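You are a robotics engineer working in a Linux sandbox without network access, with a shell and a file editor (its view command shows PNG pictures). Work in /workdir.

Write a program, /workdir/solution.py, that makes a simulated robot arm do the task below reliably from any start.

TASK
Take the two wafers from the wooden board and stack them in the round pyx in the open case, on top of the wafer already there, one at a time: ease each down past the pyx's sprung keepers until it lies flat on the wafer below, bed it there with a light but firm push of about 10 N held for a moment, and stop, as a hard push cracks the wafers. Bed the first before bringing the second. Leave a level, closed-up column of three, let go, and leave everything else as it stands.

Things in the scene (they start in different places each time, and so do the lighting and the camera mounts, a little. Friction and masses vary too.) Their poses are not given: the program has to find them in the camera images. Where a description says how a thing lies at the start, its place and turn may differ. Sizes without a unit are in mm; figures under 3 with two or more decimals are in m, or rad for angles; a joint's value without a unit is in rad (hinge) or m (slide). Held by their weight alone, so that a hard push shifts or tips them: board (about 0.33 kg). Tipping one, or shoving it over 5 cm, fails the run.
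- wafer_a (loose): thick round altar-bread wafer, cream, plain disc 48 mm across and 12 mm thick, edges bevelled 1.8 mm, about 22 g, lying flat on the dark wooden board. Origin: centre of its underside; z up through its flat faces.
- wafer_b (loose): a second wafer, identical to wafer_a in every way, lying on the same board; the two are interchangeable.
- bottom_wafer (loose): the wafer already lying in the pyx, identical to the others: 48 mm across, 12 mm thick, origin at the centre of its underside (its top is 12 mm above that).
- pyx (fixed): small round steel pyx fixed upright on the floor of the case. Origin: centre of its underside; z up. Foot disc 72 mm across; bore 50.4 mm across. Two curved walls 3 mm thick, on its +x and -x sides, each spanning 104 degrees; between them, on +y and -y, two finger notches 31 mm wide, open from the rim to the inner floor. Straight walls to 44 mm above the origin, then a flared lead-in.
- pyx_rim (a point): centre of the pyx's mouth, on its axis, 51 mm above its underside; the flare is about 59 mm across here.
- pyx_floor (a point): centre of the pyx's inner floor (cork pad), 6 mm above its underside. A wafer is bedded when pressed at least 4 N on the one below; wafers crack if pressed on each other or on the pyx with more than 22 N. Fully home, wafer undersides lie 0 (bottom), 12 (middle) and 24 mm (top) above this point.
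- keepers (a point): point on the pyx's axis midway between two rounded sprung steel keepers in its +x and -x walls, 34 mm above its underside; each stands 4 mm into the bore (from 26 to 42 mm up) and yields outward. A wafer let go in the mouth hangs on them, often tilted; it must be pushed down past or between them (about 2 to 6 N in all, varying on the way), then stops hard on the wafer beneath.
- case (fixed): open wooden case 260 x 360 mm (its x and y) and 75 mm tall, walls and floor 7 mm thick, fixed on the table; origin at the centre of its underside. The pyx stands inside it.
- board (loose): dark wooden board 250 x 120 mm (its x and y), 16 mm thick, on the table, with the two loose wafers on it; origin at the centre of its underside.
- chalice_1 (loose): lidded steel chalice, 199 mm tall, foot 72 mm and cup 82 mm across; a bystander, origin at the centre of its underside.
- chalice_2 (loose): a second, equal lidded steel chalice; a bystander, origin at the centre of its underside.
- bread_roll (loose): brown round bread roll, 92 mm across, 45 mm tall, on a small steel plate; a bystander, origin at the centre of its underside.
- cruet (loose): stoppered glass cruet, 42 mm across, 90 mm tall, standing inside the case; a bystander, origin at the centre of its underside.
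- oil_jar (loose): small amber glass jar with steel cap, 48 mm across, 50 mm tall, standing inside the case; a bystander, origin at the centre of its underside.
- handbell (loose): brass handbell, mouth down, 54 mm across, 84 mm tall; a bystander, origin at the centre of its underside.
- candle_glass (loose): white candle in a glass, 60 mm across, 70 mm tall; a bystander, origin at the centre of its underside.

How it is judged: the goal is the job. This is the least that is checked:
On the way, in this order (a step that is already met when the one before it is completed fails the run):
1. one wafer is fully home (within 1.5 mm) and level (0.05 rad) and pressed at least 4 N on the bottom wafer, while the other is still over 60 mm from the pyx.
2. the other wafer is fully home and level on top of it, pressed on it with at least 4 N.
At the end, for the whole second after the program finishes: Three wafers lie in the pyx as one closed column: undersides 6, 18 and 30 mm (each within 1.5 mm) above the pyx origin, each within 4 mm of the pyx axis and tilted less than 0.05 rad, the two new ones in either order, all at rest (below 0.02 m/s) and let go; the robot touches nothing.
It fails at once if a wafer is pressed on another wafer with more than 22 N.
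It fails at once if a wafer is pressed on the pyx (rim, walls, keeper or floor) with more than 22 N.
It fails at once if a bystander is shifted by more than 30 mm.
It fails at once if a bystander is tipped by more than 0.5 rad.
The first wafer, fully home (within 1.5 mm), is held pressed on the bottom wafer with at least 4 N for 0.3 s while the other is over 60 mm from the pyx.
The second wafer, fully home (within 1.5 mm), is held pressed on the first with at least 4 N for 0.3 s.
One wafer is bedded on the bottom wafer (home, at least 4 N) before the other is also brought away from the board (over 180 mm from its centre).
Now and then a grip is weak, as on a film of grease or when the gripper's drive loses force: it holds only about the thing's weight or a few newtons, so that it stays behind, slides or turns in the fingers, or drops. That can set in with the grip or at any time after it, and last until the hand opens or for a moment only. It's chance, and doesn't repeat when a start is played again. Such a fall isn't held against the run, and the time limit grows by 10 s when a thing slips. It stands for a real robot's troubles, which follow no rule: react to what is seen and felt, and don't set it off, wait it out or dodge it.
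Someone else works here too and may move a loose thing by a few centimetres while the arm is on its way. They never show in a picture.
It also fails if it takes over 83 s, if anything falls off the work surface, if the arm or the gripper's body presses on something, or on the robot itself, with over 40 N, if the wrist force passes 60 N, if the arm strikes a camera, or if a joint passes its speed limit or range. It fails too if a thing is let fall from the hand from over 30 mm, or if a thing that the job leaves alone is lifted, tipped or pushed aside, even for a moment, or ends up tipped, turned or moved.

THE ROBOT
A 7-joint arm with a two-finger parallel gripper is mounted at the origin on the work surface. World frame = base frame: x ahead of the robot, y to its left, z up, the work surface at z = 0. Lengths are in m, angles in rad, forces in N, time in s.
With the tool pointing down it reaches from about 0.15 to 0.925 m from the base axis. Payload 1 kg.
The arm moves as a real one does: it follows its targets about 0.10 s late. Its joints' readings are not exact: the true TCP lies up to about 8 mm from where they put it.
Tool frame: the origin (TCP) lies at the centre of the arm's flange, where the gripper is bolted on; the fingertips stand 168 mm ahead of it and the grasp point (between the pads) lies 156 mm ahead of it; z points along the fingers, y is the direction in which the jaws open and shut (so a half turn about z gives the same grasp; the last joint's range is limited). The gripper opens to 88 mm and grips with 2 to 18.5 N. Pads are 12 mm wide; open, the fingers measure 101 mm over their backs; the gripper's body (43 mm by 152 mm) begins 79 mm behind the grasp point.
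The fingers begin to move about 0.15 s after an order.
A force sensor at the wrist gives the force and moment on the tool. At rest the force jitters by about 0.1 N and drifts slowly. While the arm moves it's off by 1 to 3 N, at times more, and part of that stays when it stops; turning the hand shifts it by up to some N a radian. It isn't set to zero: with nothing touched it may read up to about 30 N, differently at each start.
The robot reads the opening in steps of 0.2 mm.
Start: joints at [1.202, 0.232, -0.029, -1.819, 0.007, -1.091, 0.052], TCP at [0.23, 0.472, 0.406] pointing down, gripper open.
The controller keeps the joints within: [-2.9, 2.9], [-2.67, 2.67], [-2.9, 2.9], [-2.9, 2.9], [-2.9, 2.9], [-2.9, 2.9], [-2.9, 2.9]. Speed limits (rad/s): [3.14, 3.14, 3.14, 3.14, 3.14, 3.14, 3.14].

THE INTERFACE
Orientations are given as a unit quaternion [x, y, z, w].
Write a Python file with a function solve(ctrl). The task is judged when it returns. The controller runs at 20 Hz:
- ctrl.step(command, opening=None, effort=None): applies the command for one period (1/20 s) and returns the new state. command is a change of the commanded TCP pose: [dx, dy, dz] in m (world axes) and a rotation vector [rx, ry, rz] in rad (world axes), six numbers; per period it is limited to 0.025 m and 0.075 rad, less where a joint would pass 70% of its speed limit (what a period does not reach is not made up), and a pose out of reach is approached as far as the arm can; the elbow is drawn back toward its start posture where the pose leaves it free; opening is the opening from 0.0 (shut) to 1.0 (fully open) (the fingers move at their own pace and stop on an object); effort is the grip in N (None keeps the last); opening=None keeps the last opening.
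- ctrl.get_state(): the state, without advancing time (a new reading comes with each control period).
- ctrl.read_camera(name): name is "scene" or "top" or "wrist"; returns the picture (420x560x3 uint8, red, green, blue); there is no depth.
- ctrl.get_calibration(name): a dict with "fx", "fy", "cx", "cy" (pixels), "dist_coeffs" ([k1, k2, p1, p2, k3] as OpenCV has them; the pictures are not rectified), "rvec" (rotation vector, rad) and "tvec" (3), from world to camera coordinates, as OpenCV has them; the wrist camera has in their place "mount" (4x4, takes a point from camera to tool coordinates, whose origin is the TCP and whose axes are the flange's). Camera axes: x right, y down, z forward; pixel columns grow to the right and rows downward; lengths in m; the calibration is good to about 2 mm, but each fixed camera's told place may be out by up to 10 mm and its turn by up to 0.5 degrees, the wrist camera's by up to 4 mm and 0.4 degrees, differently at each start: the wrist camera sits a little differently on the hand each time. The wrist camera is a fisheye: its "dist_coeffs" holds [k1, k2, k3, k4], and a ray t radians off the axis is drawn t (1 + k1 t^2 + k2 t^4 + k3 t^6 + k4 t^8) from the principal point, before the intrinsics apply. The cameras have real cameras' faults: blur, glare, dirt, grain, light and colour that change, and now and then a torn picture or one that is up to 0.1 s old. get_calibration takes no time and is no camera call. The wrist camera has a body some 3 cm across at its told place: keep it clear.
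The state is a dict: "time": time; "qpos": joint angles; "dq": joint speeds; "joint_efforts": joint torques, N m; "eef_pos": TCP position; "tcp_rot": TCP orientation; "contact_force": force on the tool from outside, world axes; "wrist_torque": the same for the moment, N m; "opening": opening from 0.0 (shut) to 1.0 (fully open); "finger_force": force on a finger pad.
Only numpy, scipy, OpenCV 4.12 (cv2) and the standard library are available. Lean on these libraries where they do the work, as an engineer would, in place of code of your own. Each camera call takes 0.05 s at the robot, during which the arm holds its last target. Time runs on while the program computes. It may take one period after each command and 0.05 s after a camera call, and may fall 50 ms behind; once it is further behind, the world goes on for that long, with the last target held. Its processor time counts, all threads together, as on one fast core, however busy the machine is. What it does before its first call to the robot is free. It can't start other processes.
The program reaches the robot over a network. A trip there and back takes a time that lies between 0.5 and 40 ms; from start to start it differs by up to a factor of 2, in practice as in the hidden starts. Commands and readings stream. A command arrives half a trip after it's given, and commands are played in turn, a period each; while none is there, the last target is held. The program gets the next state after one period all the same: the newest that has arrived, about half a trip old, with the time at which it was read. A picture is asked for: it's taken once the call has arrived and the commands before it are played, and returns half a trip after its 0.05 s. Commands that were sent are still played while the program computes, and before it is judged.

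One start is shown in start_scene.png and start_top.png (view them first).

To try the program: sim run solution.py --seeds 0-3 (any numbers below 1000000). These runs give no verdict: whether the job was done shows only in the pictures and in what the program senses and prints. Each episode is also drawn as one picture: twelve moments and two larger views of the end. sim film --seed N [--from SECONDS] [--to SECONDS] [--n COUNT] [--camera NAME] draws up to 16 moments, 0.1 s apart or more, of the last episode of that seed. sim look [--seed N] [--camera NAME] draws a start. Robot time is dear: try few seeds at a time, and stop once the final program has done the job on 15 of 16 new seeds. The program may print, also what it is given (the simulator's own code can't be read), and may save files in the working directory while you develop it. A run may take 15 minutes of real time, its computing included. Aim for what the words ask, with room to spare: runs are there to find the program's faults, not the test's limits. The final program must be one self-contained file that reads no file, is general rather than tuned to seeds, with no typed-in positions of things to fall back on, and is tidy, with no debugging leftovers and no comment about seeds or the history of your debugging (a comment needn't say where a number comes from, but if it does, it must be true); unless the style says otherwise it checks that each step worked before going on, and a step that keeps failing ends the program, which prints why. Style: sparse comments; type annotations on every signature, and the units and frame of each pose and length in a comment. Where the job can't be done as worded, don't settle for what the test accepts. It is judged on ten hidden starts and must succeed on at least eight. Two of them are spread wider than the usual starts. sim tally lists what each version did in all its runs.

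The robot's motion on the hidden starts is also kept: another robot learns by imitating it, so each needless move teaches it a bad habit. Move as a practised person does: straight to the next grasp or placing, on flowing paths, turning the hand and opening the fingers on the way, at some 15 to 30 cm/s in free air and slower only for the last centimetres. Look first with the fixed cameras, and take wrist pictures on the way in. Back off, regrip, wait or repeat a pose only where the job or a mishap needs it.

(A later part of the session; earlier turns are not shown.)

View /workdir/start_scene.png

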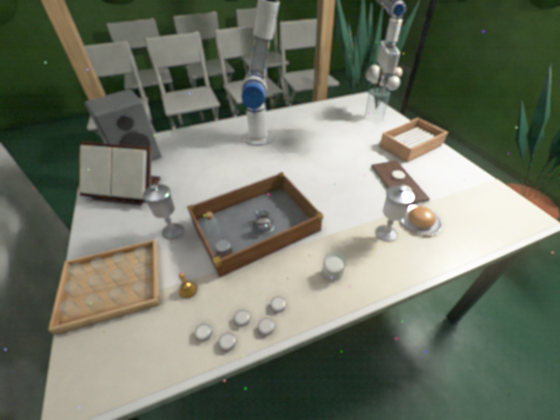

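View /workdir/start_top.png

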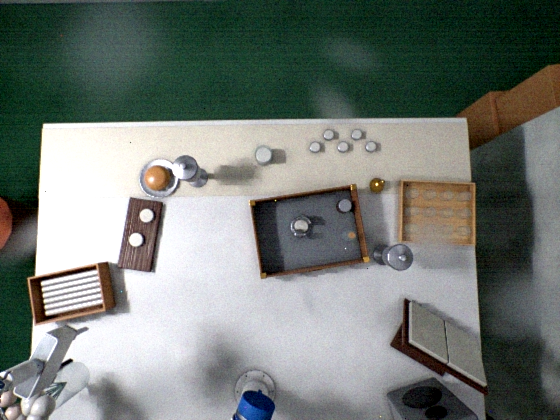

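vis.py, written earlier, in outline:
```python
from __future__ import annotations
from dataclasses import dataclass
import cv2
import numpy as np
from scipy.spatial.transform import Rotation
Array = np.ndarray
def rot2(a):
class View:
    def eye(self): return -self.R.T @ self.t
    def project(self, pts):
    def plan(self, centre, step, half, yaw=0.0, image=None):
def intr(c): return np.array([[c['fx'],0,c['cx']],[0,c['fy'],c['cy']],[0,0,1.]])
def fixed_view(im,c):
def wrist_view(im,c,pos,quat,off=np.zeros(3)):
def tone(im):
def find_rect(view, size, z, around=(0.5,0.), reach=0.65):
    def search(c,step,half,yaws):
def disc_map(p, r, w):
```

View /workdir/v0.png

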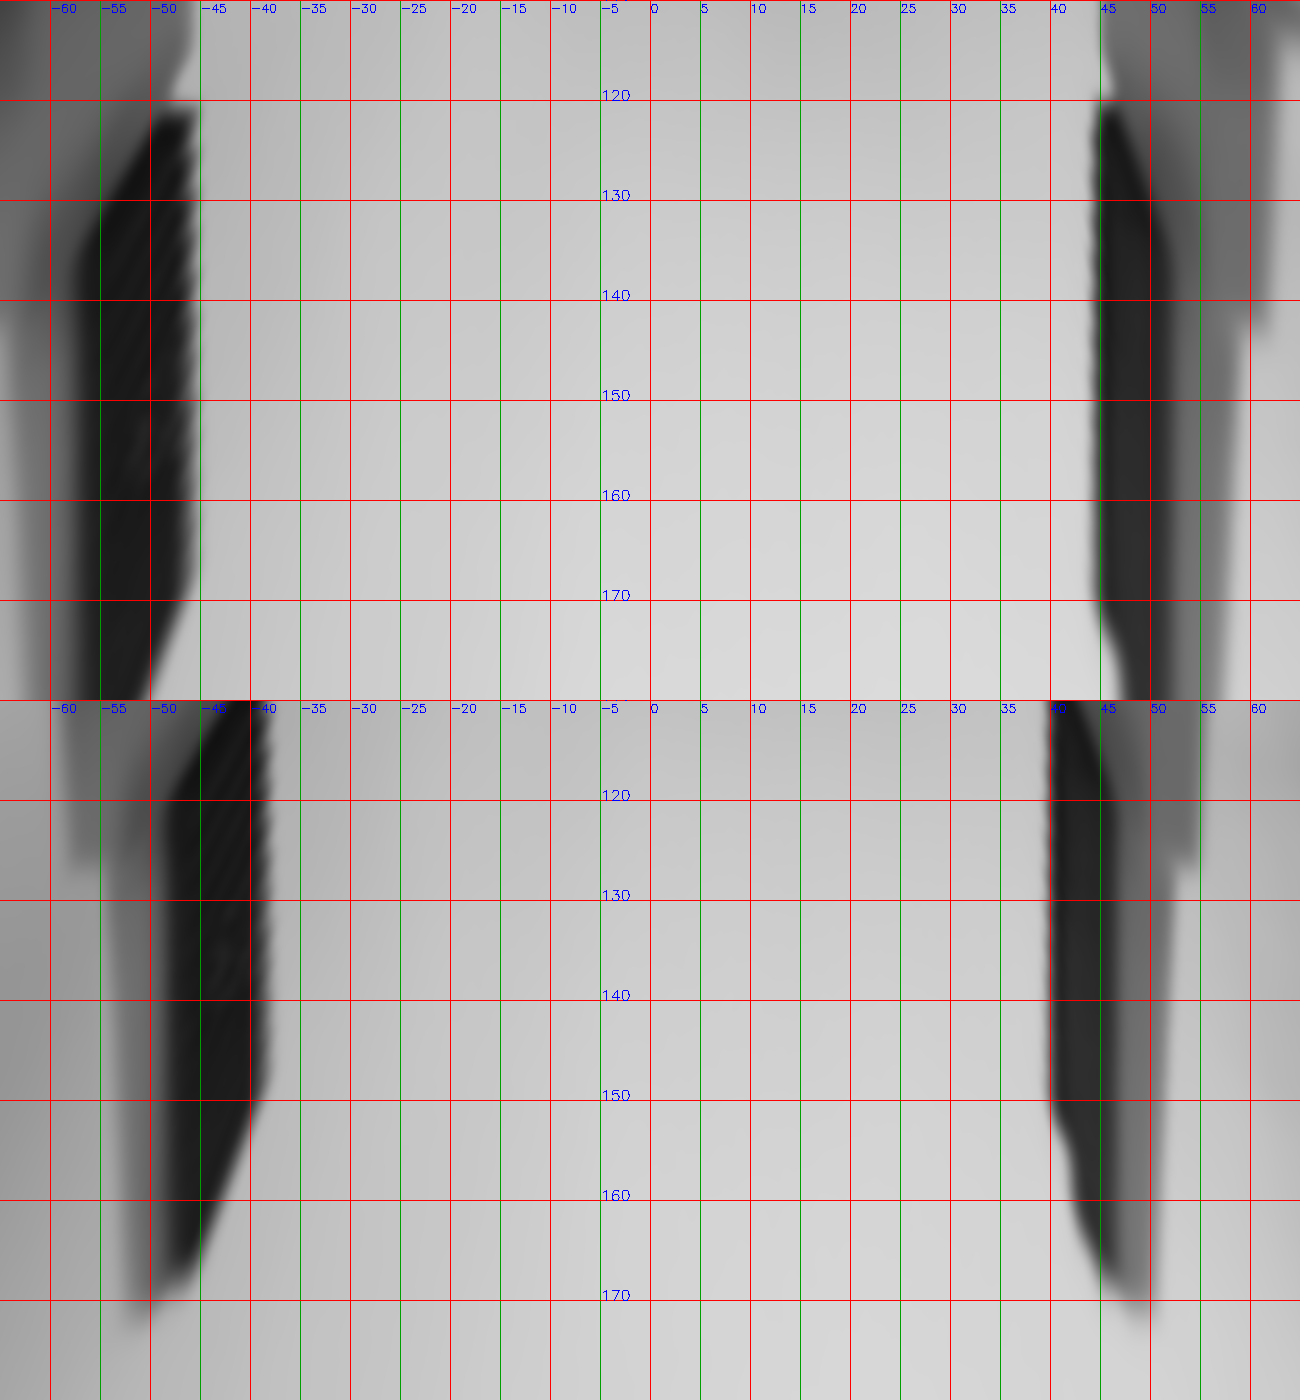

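```bash
cd /workdir; cat >> vis.py <<'E'

from scipy.ndimage import map_coordinates
from scipy.optimize import least_squares
FINGER=np.array([[-4.5,47,120],[-4.5,44.6,120],[-4.5,44.6,167.5],[5,45,167.5],[6,46,168],[6,50.3,168],[6,52.6,128]])*1e-3
FN=[2,10,3,0,3,6]
def mount_offset(view):
    g=cv2.GaussianBlur(tone(view.image),(0,0),.8); G=[cv2.Sobel(g,-1,1,0,ksize=1),cv2.Sobel(g,-1,0,1,ksize=1)]
    best=np.zeros(3)
    for step,n in ((.001,5),(.00025,4)):
        a=np.arange(-n,n+1)*step
        offs=best+np.stack(np.meshgrid(a,a,a[::2]-a[::2].mean()),-1).reshape(-1,3)
        sc=-.004*((offs*1e3)**2).sum(1)*48
        for sg in (1,-1):
            u=view.project((FINGER*[1,sg,1])[None]-offs[:,None])
            for k,m in enumerate(FN):
                d=u[:,k+1]-u[:,k]; P=u[:,k,None]+((np.arange(m)+1)/(m+1))[None,:,None]*d[:,None]
                N=np.stack([d[:,1],-d[:,0]],1)*sg/np.linalg.norm(d,axis=1)[:,None]
                sc+=np.arcsinh(8*sum(map_coordinates(G[j],[P[...,1],P[...,0]],order=1)*N[:,None,j] for j in (0,1))).sum(1)
        best=offs[sc.argmax()]
    return best,sc.max()/48

def fit_wafer(view,guess,z,reach=.05):
    step=.002;half=int((reach+.035)/step)
    p=view.plan(np.r_[guess,z],step,half,0,tone(view.image)); s=disc_map(p,.0235/step,.006/step)
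    g=(np.arange(2*half+1)-half)*step; X,Y=np.meshgrid(g,g); s[np.hypot(X,Y)>reach]=-1
    _,m,_,(i,j)=cv2.minMaxLoc(s); c=guess+[g[i],g[j]]
    grey=cv2.GaussianBlur(view.image.astype(np.float32).mean(2),(0,0),.7)
    an=np.arange(48)*np.pi/24; D=np.c_[np.cos(an),np.sin(an)]; rs=np.arange(.018,.030,.0002)
    P=c+D[:,None]*rs[None,:,None]; u=view.project(np.concatenate([P,np.full(P.shape[:2]+(1,),z)],-1))
    prof=map_coordinates(grey,[u[...,1],u[...,0]],order=1)
    from scipy.ndimage import gaussian_filter1d
    dr=-gaussian_filter1d(prof,4,axis=1,order=1); E=c+D*rs[dr.argmax(1)][:,None]
    r=least_squares(lambda x:(np.linalg.norm(E-x[:2],axis=1)-x[2])*1e3,np.r_[c,.0235],loss='cauchy',f_scale=.4,x_scale=1e-3)
    return r.x[:2],r.x[2],m,np.median(abs(r.fun))
E
cat > t4.py <<'E'
from vis import *
import pickle,time
d=pickle.load(open('p1.pkl','rb'));c=d['wrist_c']; O0=np.load('O.npy')
t=time.process_time()
O=np.array([mount_offset(wrist_view(cv2.imread(f'look/wrist_{s}.png'),c,np.zeros(3),[0,0,0,1]))[0] for s in range(60)])*1e3
print((time.process_time()-t)/60,O.mean(0),O.std(0),(O-O0).std(0),abs(O-O0).max(0))
off=mount_offset(wrist_view(d['wrist'][0],c,np.zeros(3),[0,0,0,1]))[0];print(off)
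for im,s in d['w'][:4]:
    for g in ([.4,.2],[.54,.18]): print(fit_wafer(wrist_view(im,c,s['eef_pos'],s['tcp_rot'],off),np.array(g),.027))
E
python3 t4.py
cat > p2.py <<'E'

import pickle,os,time
R=Rotation
def solve(ctrl):
    s=ctrl.get_state()
    d={'s':s,'w':[],'log':[]}
    for n in ['scene','top','wrist']:
        c=ctrl.get_calibration(n); d[n+'_c']=c
        d[n]=[ctrl.read_camera(n) for _ in range(1)]
    v=fixed_view(d['top'][0],d['top_c'])
    b=find_rect(v,(.25,.12),.016); k=find_rect(v,(.26,.36),.075)
    w=discs_in(v,b[1],b[2],(.23,.10),.027,2); p=discs_in(v,k[1],k[2],(.14,.22),.025,1,.022)[0][1]
    w=min(w,key=lambda x:x[1][0])[1]; d['p']=p; d['k']=k
    off=mount_offset(wrist_view(d['wrist'][0],c,np.zeros(3),[0,0,0,1]))[0]; d['off']=off
    cmd=[s['eef_pos'].copy(),R.from_quat(s['tcp_rot'])]
    def step(pp,rr,*a):
        dd=np.r_[pp-cmd[0],(rr*cmd[1].inv()).as_rotvec()]; cmd[0],cmd[1]=pp,rr
        s=ctrl.step(dd,*a); d['log'].append((cmd[0].copy(),s)); return s
    def pic(tag):
        s0=ctrl.get_state(); im=ctrl.read_camera('wrist'); s=ctrl.get_state(); d['w'].append((im,s,s0,tag)); return wrist_view(im,c,s['eef_pos'],s['tcp_rot'],off)
    def go(t,yaw,v=.25,op=None,every=0,tag=''):
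        R1=R.from_euler('z',yaw)*R.from_euler('x',np.pi); p0,R0=cmd[0].copy(),cmd[1]
        rv=(R1*R0.inv()).as_rotvec()
        n=int(max(np.linalg.norm(t-p0)/v*20*1.3,np.linalg.norm(rv)/.04,8))
        for k in range(1,n+1):
            u=k/n;u=u*u*(3-2*u)
            step(p0+(t-p0)*u,R.from_rotvec(rv*u)*R0,op)
            if every and k%every==0 and k>n*.4: pic(tag+'mv')
        for k in range(4): step(cmd[0],cmd[1])
        return pic(tag)
    vw=go(np.r_[w,.168+.08],b[2],op=.85,every=3,tag='a')
    f=fit_wafer(vw,w,.027); print(w,f); w=f[0]
    vw=go(np.r_[w,.168+.028],b[2],tag='b'); f=fit_wafer(vw,w,.027); print(f); w=f[0]
    f0=ctrl.get_state()['contact_force']
    for i in range(100):
        s=step(np.r_[w,cmd[0][2]-.0004],cmd[1]); F=s['contact_force']-f0
        if F[2]>1: print(i,round(cmd[0][2]*1e3-168,2),round(s['eef_pos'][2]*1e3-168,2),F.round(1))
        if F[2]>2.5 and 'zt' not in d: d['zt']=s['eef_pos'][2]
        if F[2]>6: break
    for i in range(8):
        s=step(cmd[0],cmd[1]); print(round(cmd[0][2]*1e3-168,2),round(s['eef_pos'][2]*1e3-168,2),(s['contact_force']-f0).round(1))
    zt=d['zt']; z0=zt-.016
    go(np.r_[w,zt+.003],b[2],tag='c')
    for i in range(14):
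        s=step(cmd[0],cmd[1],0.,18.5); print(round(s['opening']*88,1),round(s['finger_force'],1),(s['contact_force']-f0).round(1),end='|')
    print(fit_wafer(pic('grip'),w,z0-.168+.027))
    go(np.r_[w,z0+.10],b[2],tag='lift')
    e=rot2(k[2])
    go(np.r_[p+e@[-.07,.06],z0+.10],k[2],every=3,tag='p0')
    go(np.r_[p+e@[-.07,.01],z0+.09],k[2],tag='p1')
    go(np.r_[p+e@[-.04,.0],z0+.08],k[2],tag='p2')
    go(np.r_[p+e@[0,.05],z0+.085],k[2],tag='p3')
    go(np.r_[p,z0+.08],k[2],tag='p4')
    os.makedirs('d2',exist_ok=True)
    pickle.dump(d,open('d2/%.3f_%.3f.pkl'%tuple(k[1]),'wb'))
E
cat vis.py p2.py > probe.py; sim run probe.py --seeds 1-2
```

```text
0.06087599748333334 [-0.2375      0.63333333  0.49166667] [1.81453908 1.4530619  1.67703028] [0.17250545 0.11154203 0.49841795] [0.67452295 0.87221859 1.57723266]
[ 0.0025  -0.00125  0.001  ]
(array([0.40101978, 0.19801906]), np.float64(0.024957725947858174), 0.6880301237106323, np.float64(0.23480096512152293))
(array([0.53851142, 0.16196583]), np.float64(0.025147458355964727), 0.7641931772232056, np.float64(0.16744465324414032))
(array([0.40046405, 0.1974949 ]), np.float64(0.02498973262236898), 0.7436975836753845, np.float64(0.19788857267700155))
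(array([0.53867838, 0.16136732]), np.float64(0.025283763467255693), 0.766761839389801, np.float64(0.17977399038404673))
(array([0.39991557, 0.19746655]), np.float64(0.02536485699295205), 0.6616852283477783, np.float64(0.1732778435636958))
(array([0.53902841, 0.16092592]), np.float64(0.02543332347098585), 0.7176649570465088, np.float64(0.21346636321368725))
(array([0.4008972 , 0.19783579]), np.float64(0.025000264614321813), 0.7189715504646301, np.float64(0.13196926134088904))
(array([0.5386238 , 0.16169347]), np.float64(0.02512757647257851), 0.7735649347305298, np.float64(0.2171301681706747))
seed 1: ran (13.54 s, 0.07 s of it while the program computed)
  peaks (forces smoothed over 0.04 s; joint_speed as a share of its limit): {'wrist_N': 10.62, 'joint_speed': 0.23}
  printed:
    [0.48750105 0.37891295] (array([0.49702352, 0.36341536]), np.float64(0.025081193926897928), 0.8074008822441101, np.float64(0.24718997307413004))
    (array([0.49604974, 0.36382586]), np.float64(0.025696053753294514), 0.7154651284217834, np.float64(0.40220485783828974))
    23 18.4 20.76 [-1.2 -0.2  3.7]
    24 18.0 20.67 [-1.9 -0.4  6.5]
    18.0 20.58 [-2.8 -0.7  9.8]
    18.0 20.53 [-3.4 -1.  10.3]
    18.0 20.54 [-3.6 -1.2 10.2]
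    18.0 20.56 [-3.5 -1.  10.2]
    18.0 20.57 [-3.5 -0.9 10.3]
    18.0 20.55 [-3.4 -0.9 10. ]
    18.0 20.57 [-3.5 -0.9 10.2]
    18.0 20.56 [-3.5 -1.  10.1]
    74.8 0.0 [-0.2 -0.   0.2]|74.8 0.0 [-0.4 -0.2  0.1]|74.8 0.0 [-0.4 -0.1  0.3]|71.7 0.0 [-0.3 -0.2  0.1]|64.6 0.0 [-0.4 -0.2  0.3]|56.1 0.0 [-0.5 -0.1  0.1]|47.2 16.7 [-0.5 -0.1  0.1]|46.6 18.5 [-0.6 -0.1  0.2]|46.6 18.5 [-0.6 -0.2  0.2]|46.6 18.5 [-0.4 -0.2  0.2]|46.6 18.5 [-0.3  0.1  0.1]|46.6 18.5 [-0.5 -0.1  0.1]|46.6 18.5 [-0.5  0.1 -0.1]|46.6 18.5 [-0.6 -0.  -0.2]|(array([0.49866006, 0.36330216]), np.float64(0.024765445451112204), 0.837513267993927, np.float64(0.4146339409484296))
seed 2: ran (13.18 s, 0.12 s of it while the program computed)
  peaks (forces smoothed over 0.04 s; joint_speed as a share of its limit): {'wrist_N': 14.1, 'joint_speed': 0.31}
  printed:
    [0.46271776 0.21946757] (array([0.45328262, 0.21248486]), np.float64(0.024768676487429614), 0.6425812244415283, np.float64(0.17179991781626075))
    (array([0.45345425, 0.21264974]), np.float64(0.024873159850770033), 0.48585134744644165, np.float64(0.2372333942249026))
    25 17.6 20.09 [-1.7 -0.4  6.1]
    17.6 20.02 [-2.9 -1.  10.5]
    17.6 19.95 [-4.5 -1.4 14.4]
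    17.6 19.92 [-3.6 -0.8 13.1]
    17.6 19.91 [-3.5 -1.  13.2]
    17.6 19.93 [-3.7 -1.  13.3]
    17.6 19.91 [-3.7 -1.  13.4]
    17.6 19.91 [-3.7 -1.2 13.3]
    17.6 19.91 [-3.5 -1.3 13.3]
    74.8 0.0 [ 0.2  0.1 -0.4]|74.8 0.0 [ 0.3 -0.  -0.4]|74.8 0.0 [ 0.5 -0.1 -0.3]|71.7 0.0 [ 0.3 -0.1 -0.4]|64.6 0.0 [ 0.4  0.1 -0.3]|56.1 0.0 [ 0.4 -0.  -0.4]|47.2 16.6 [ 0.3  0.2 -0.3]|46.6 18.5 [ 0.  -0.  -0.5]|46.6 18.5 [ 0.2  0.1 -0.6]|46.6 18.5 [ 0.1 -0.2 -0.6]|46.6 18.5 [ 0.1 -0.1 -0.6]|46.6 18.5 [ 0.4  0.1 -0.6]|46.6 18.5 [ 0.4  0.1 -0.8]|46.6 18.5 [ 0.5  0.2 -0.5]|(array([0.45546819, 0.21169502]), np.float64(0.02413544003826365), 0.549294114112854, np.float64(0.19108469833111277))
seed 1 drawn, picture: /workdir/pics/film_5_1.png
seed 2 drawn, picture: /workdir/pics/film_5_2.png
2 run
```

```bash
cd /workdir; cat > t5.py <<'E'
from vis import *
import pickle,glob
rows=[]
for f in sorted(glob.glob('d2/*.pkl')):
    d=pickle.load(open(f,'rb')); c=d['wrist_c']; print(f,d['off'],d['zt'])
    I=[]
    for im,s,s0,tag in d['w']:
        v=wrist_view(im,c,s['eef_pos'],s['tcp_rot'],d['off'])
        if tag[0] in 'abcg':
            w=d['w'][[x[3] for x in d['w']].index('b')][1]['eef_pos'][:2]
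            r=fit_wafer(v,w,d['zt']-.168+.011); print(tag,round(s0['time'],3),round(s['time'],3),(s0['eef_pos']*1e3).round(1),((s['eef_pos']-s0['eef_pos'])*1e3).round(1),(r[0]*1e3).round(1),round(r[1]*1e3,2))
        if tag in('grip','p0','p1','p2','p3','p4'):
            I.append(cv2.resize(im[140:290,195:345],None,fx=4.2,fy=4.2,interpolation=cv2.INTER_CUBIC))
    rows+=[np.hstack(I[:3]),np.hstack(I[3:])]
cv2.imwrite('v0.png',np.vstack(rows)[:,:,::-1])
E
python3 t5.py
```

View /workdir/v0.png

```text
d2/0.441_-0.119.pkl [0.0025 0.     0.    ] 0.18809165077041545
amv 1.133 1.2 [308.6 386.4 353.5] [ 10.5 -11.6  -7.1] [449.6 197. ] 24.58
amv 1.35 1.417 [333.9 359.5 336.4] [ 10.2 -11.2  -6.9] [452.6 198. ] 24.69
amv 1.567 1.633 [359.4 332.1 319.1] [ 10.2 -11.1  -6.8] [454.9 198.8] 24.4
amv 1.783 1.85 [384.3 305.2 302.2] [  9.6 -10.5  -6.4] [457.3 200. ] 24.12
amv 2.0 2.067 [407.2 279.7 285.9] [ 8.2 -9.7 -6.2] [458.4 201.1] 23.86
amv 2.217 2.283 [427.6 257.3 271.8] [ 7.3 -7.7 -4.7] [459.8 203.5] 23.86
amv 2.433 2.5 [444.5 239.2 260.7] [ 5.6 -5.8 -3.5] [459.5 205.7] 23.86
amv 2.65 2.717 [456.9 225.5 253. ] [ 3.3 -3.9 -1.9] [457.8 207.9] 24.06
a 3.017 3.083 [463.6 220.  248.3] [0.  0.2 0.1] [454.6 211.7] 24.26
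b 3.683 3.75 [453.6 212.6 196.6] [ 0.2  0.1 -0.1] [455.  211.4] 24.18
c 6.05 6.117 [453.6 212.8 191.5] [-0. -0.  0.] [455.1 211.4] 24.16
grip 6.817 6.883 [453.5 212.7 191.8] [ 0.  0. -0.] [455.4 211.8] 24.16
d2/0.451_-0.037.pkl [0.001  0.003  0.0015] 0.18875724580794515
amv 1.0 1.067 [317.9 439.6 351.1] [14.6 -5.5 -9. ] [501.2 348.7] 23.68
amv 1.217 1.283 [352.9 427.2 329.8] [14.1 -5.1 -8.4] [503.6 351.1] 23.79
amv 1.433 1.5 [387.7 414.8 308.6] [13.6 -4.9 -8.1] [505.5 353.1] 23.64
amv 1.65 1.708 [420.5 403.  288.7] [10.8 -3.7 -6.4] [505.1 356.4] 23.72
amv 1.858 1.917 [449.1 392.6 271.3] [ 8.7 -3.  -5.1] [504.7 358.4] 23.81
amv 2.067 2.133 [471.2 384.7 258. ] [ 6.5 -2.2 -3.8] [503.8 359.8] 24.03
amv 2.283 2.35 [484.9 379.1 250.6] [ 2.4 -1.  -1.1] [500.4 361.4] 24.39
a 2.55 2.617 [488.1 379.2 248.2] [0.1 0.5 0.1] [498.3 363.1] 24.52
b 3.217 3.275 [497.4 363.2 196. ] [-0.   0.3 -0.1] [498.2 362.8] 24.86
c 5.525 5.583 [496.2 364.  192.3] [-0. -0. -0.] [498.4 362. ] 24.74
grip 6.283 6.342 [496.1 363.9 192.5] [ 0. -0.  0.] [498.6 363.4] 24.78
```

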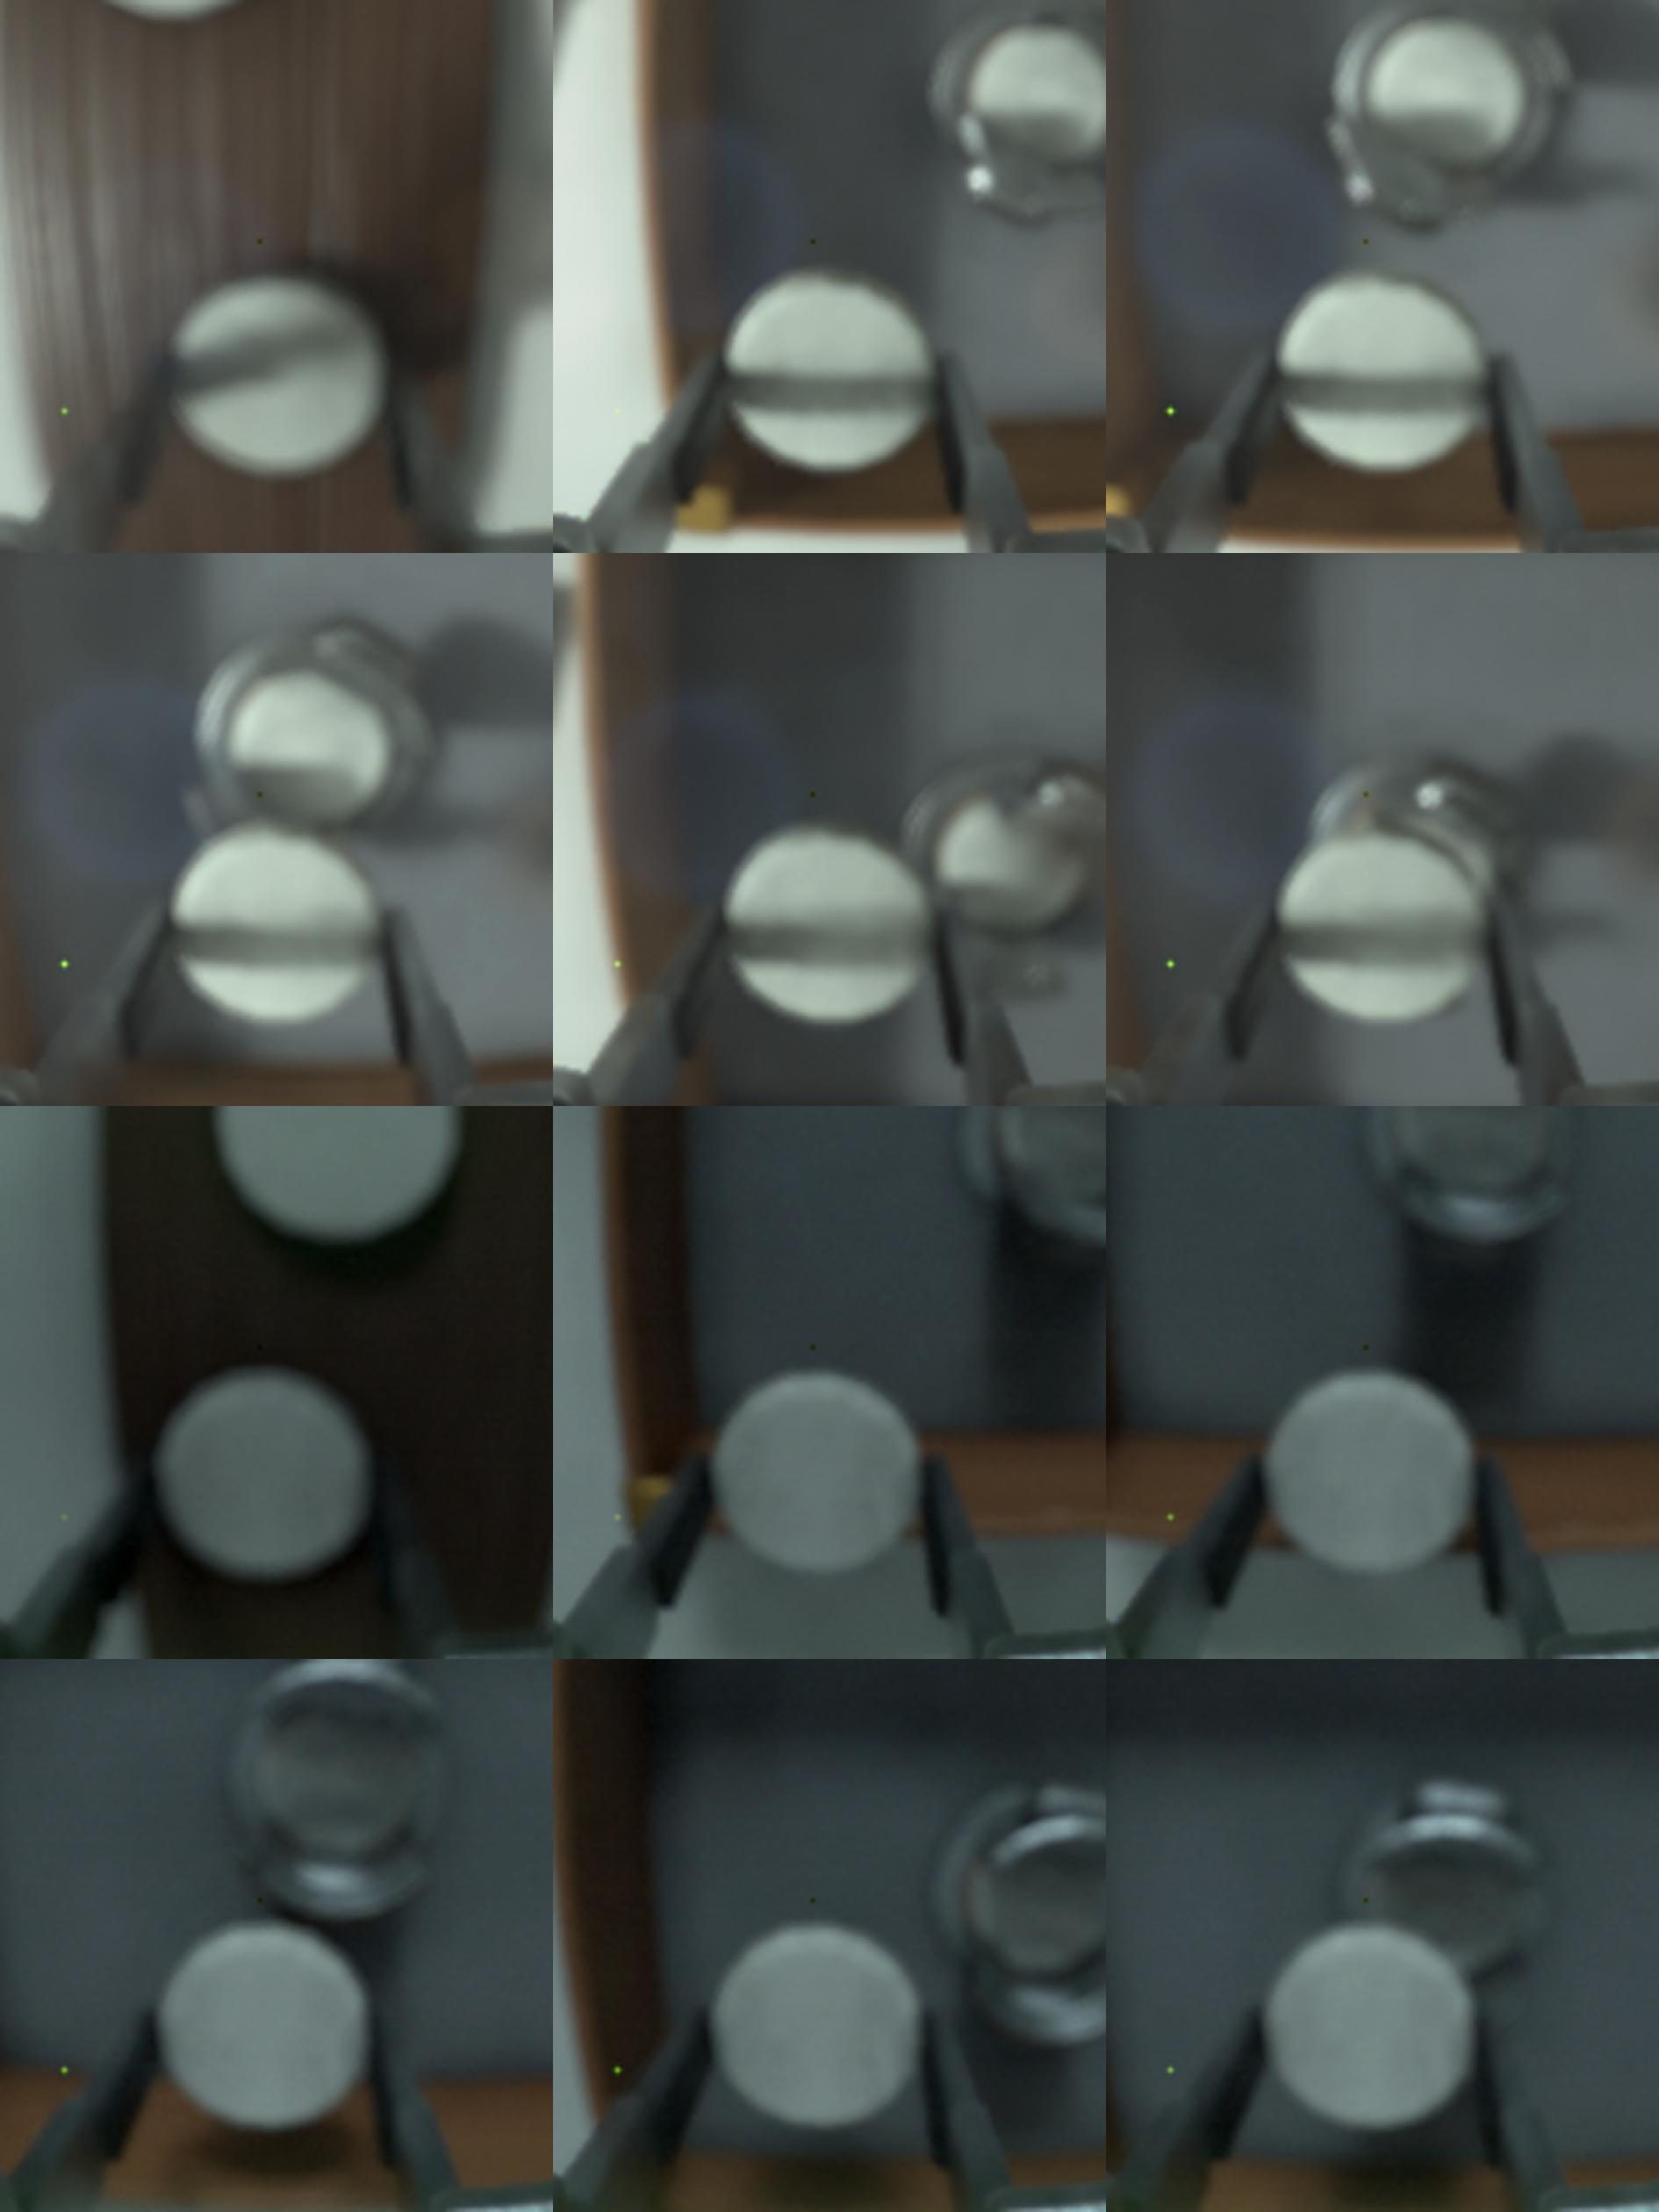

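```bash
cd /workdir; cat > t6.py <<'E'
from vis import *
import pickle,glob
rows=[]
for f in sorted(glob.glob('d2/*.pkl')):
    d=pickle.load(open(f,'rb')); c=d['wrist_c']
    I=[]
    for im,s,s0,tag in d['w']:
        v=wrist_view(im,c,s0['eef_pos'],s0['tcp_rot'],d['off'])
        if tag in('p0','p1','p2','p3','p4'):
            p=v.plan(np.r_[d['p'],.045],.0003,190,-np.pi/2,tone(im))[::-1]
            lo,hi=np.percentile(p,[1,85]); I.append(np.clip((p-lo)/(hi-lo)*220,0,255).astype(np.uint8))
    rows+=[np.hstack(I)]
cv2.imwrite('v0.png',np.vstack(rows))
E
python3 t6.py; sim film --seed 2 --from 9.5 --to 12 --n 4 --camera wrist;  sim film --seed 1 --from 10 --to 12.5 --n 4 --camera wrist; ls -la pics
```

View /workdir/v0.png

```text
picture: /workdir/pics/part_1_2.png
picture: /workdir/pics/part_2_1.png
total 7624
drwxr-xr-x 2 agent agent    4096 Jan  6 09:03 .
drwxr-xr-x 6 agent agent    4096 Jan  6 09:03 ..
-rw-r--r-- 1 agent agent 1634971 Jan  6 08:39 film_3_0.png
-rw-r--r-- 1 agent agent 1600484 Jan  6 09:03 film_5_1.png
-rw-r--r-- 1 agent agent 1592203 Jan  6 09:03 film_5_2.png
-rw-r--r-- 1 agent agent  351262 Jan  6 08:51 part_0_0.png
-rw-r--r-- 1 agent agent 1338422 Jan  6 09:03 part_1_2.png
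-rw-r--r-- 1 agent agent 1271440 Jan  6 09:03 part_2_1.png
```

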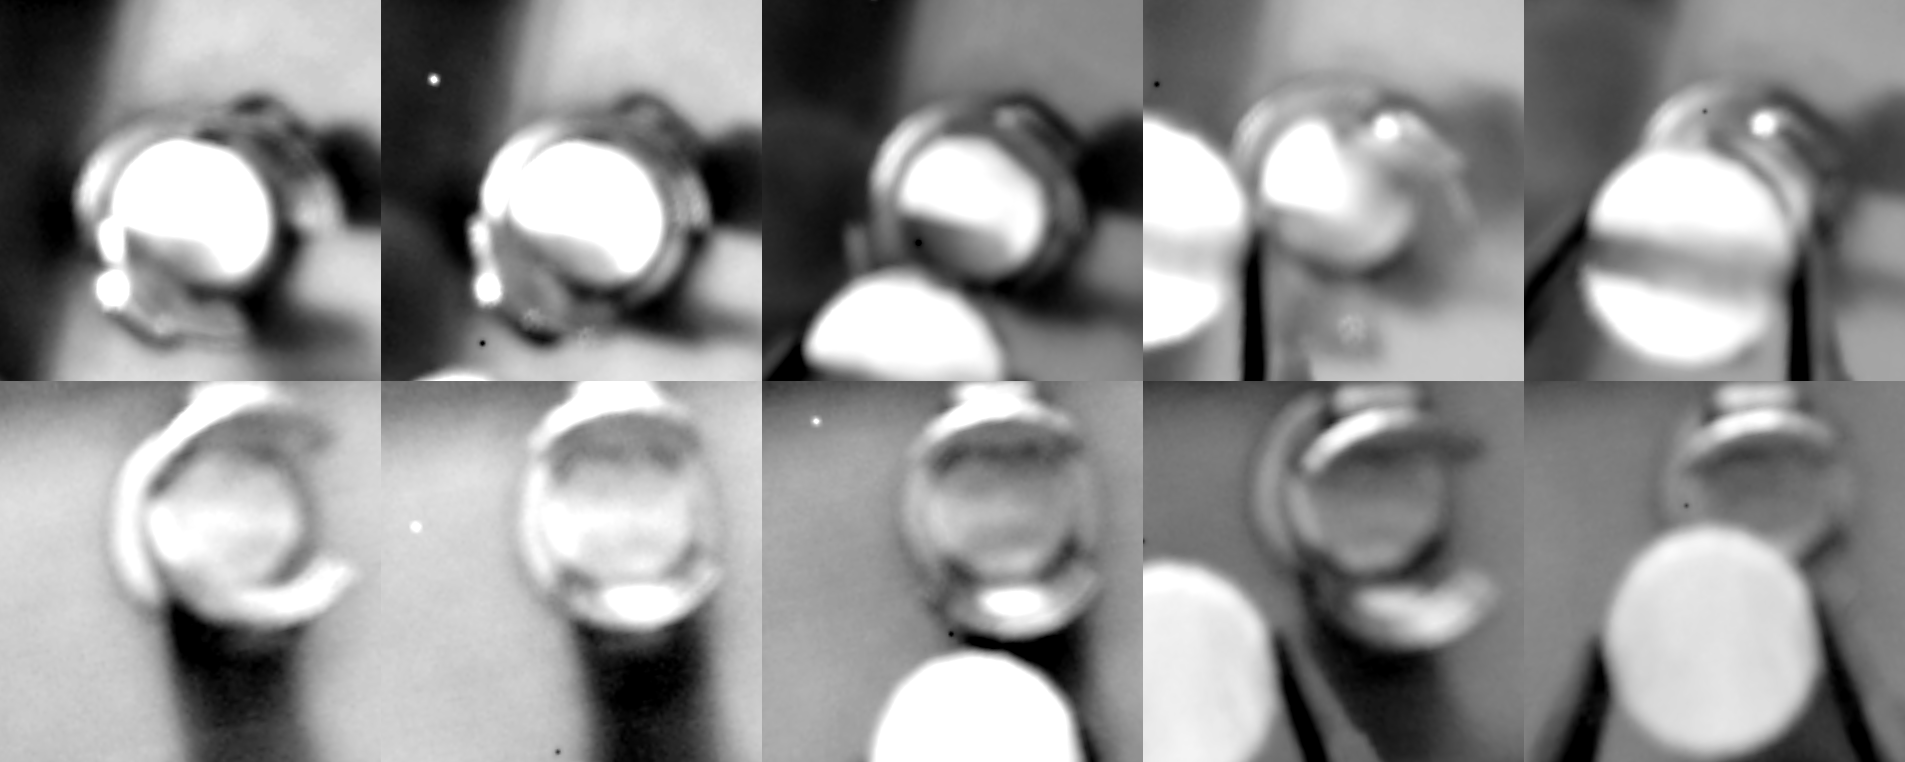

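```bash
cd /workdir; python3 -c "
import cv2,numpy as np
R=[]
for f in ('part_1_2','part_2_1'):
    a=cv2.imread(f'pics/{f}.png'); print(a.shape); R.append(a)
cv2.imwrite('v1.png',np.vstack(R))
"
```

View /workdir/v1.png

```text
(900, 1200, 3)
(900, 1200, 3)
```

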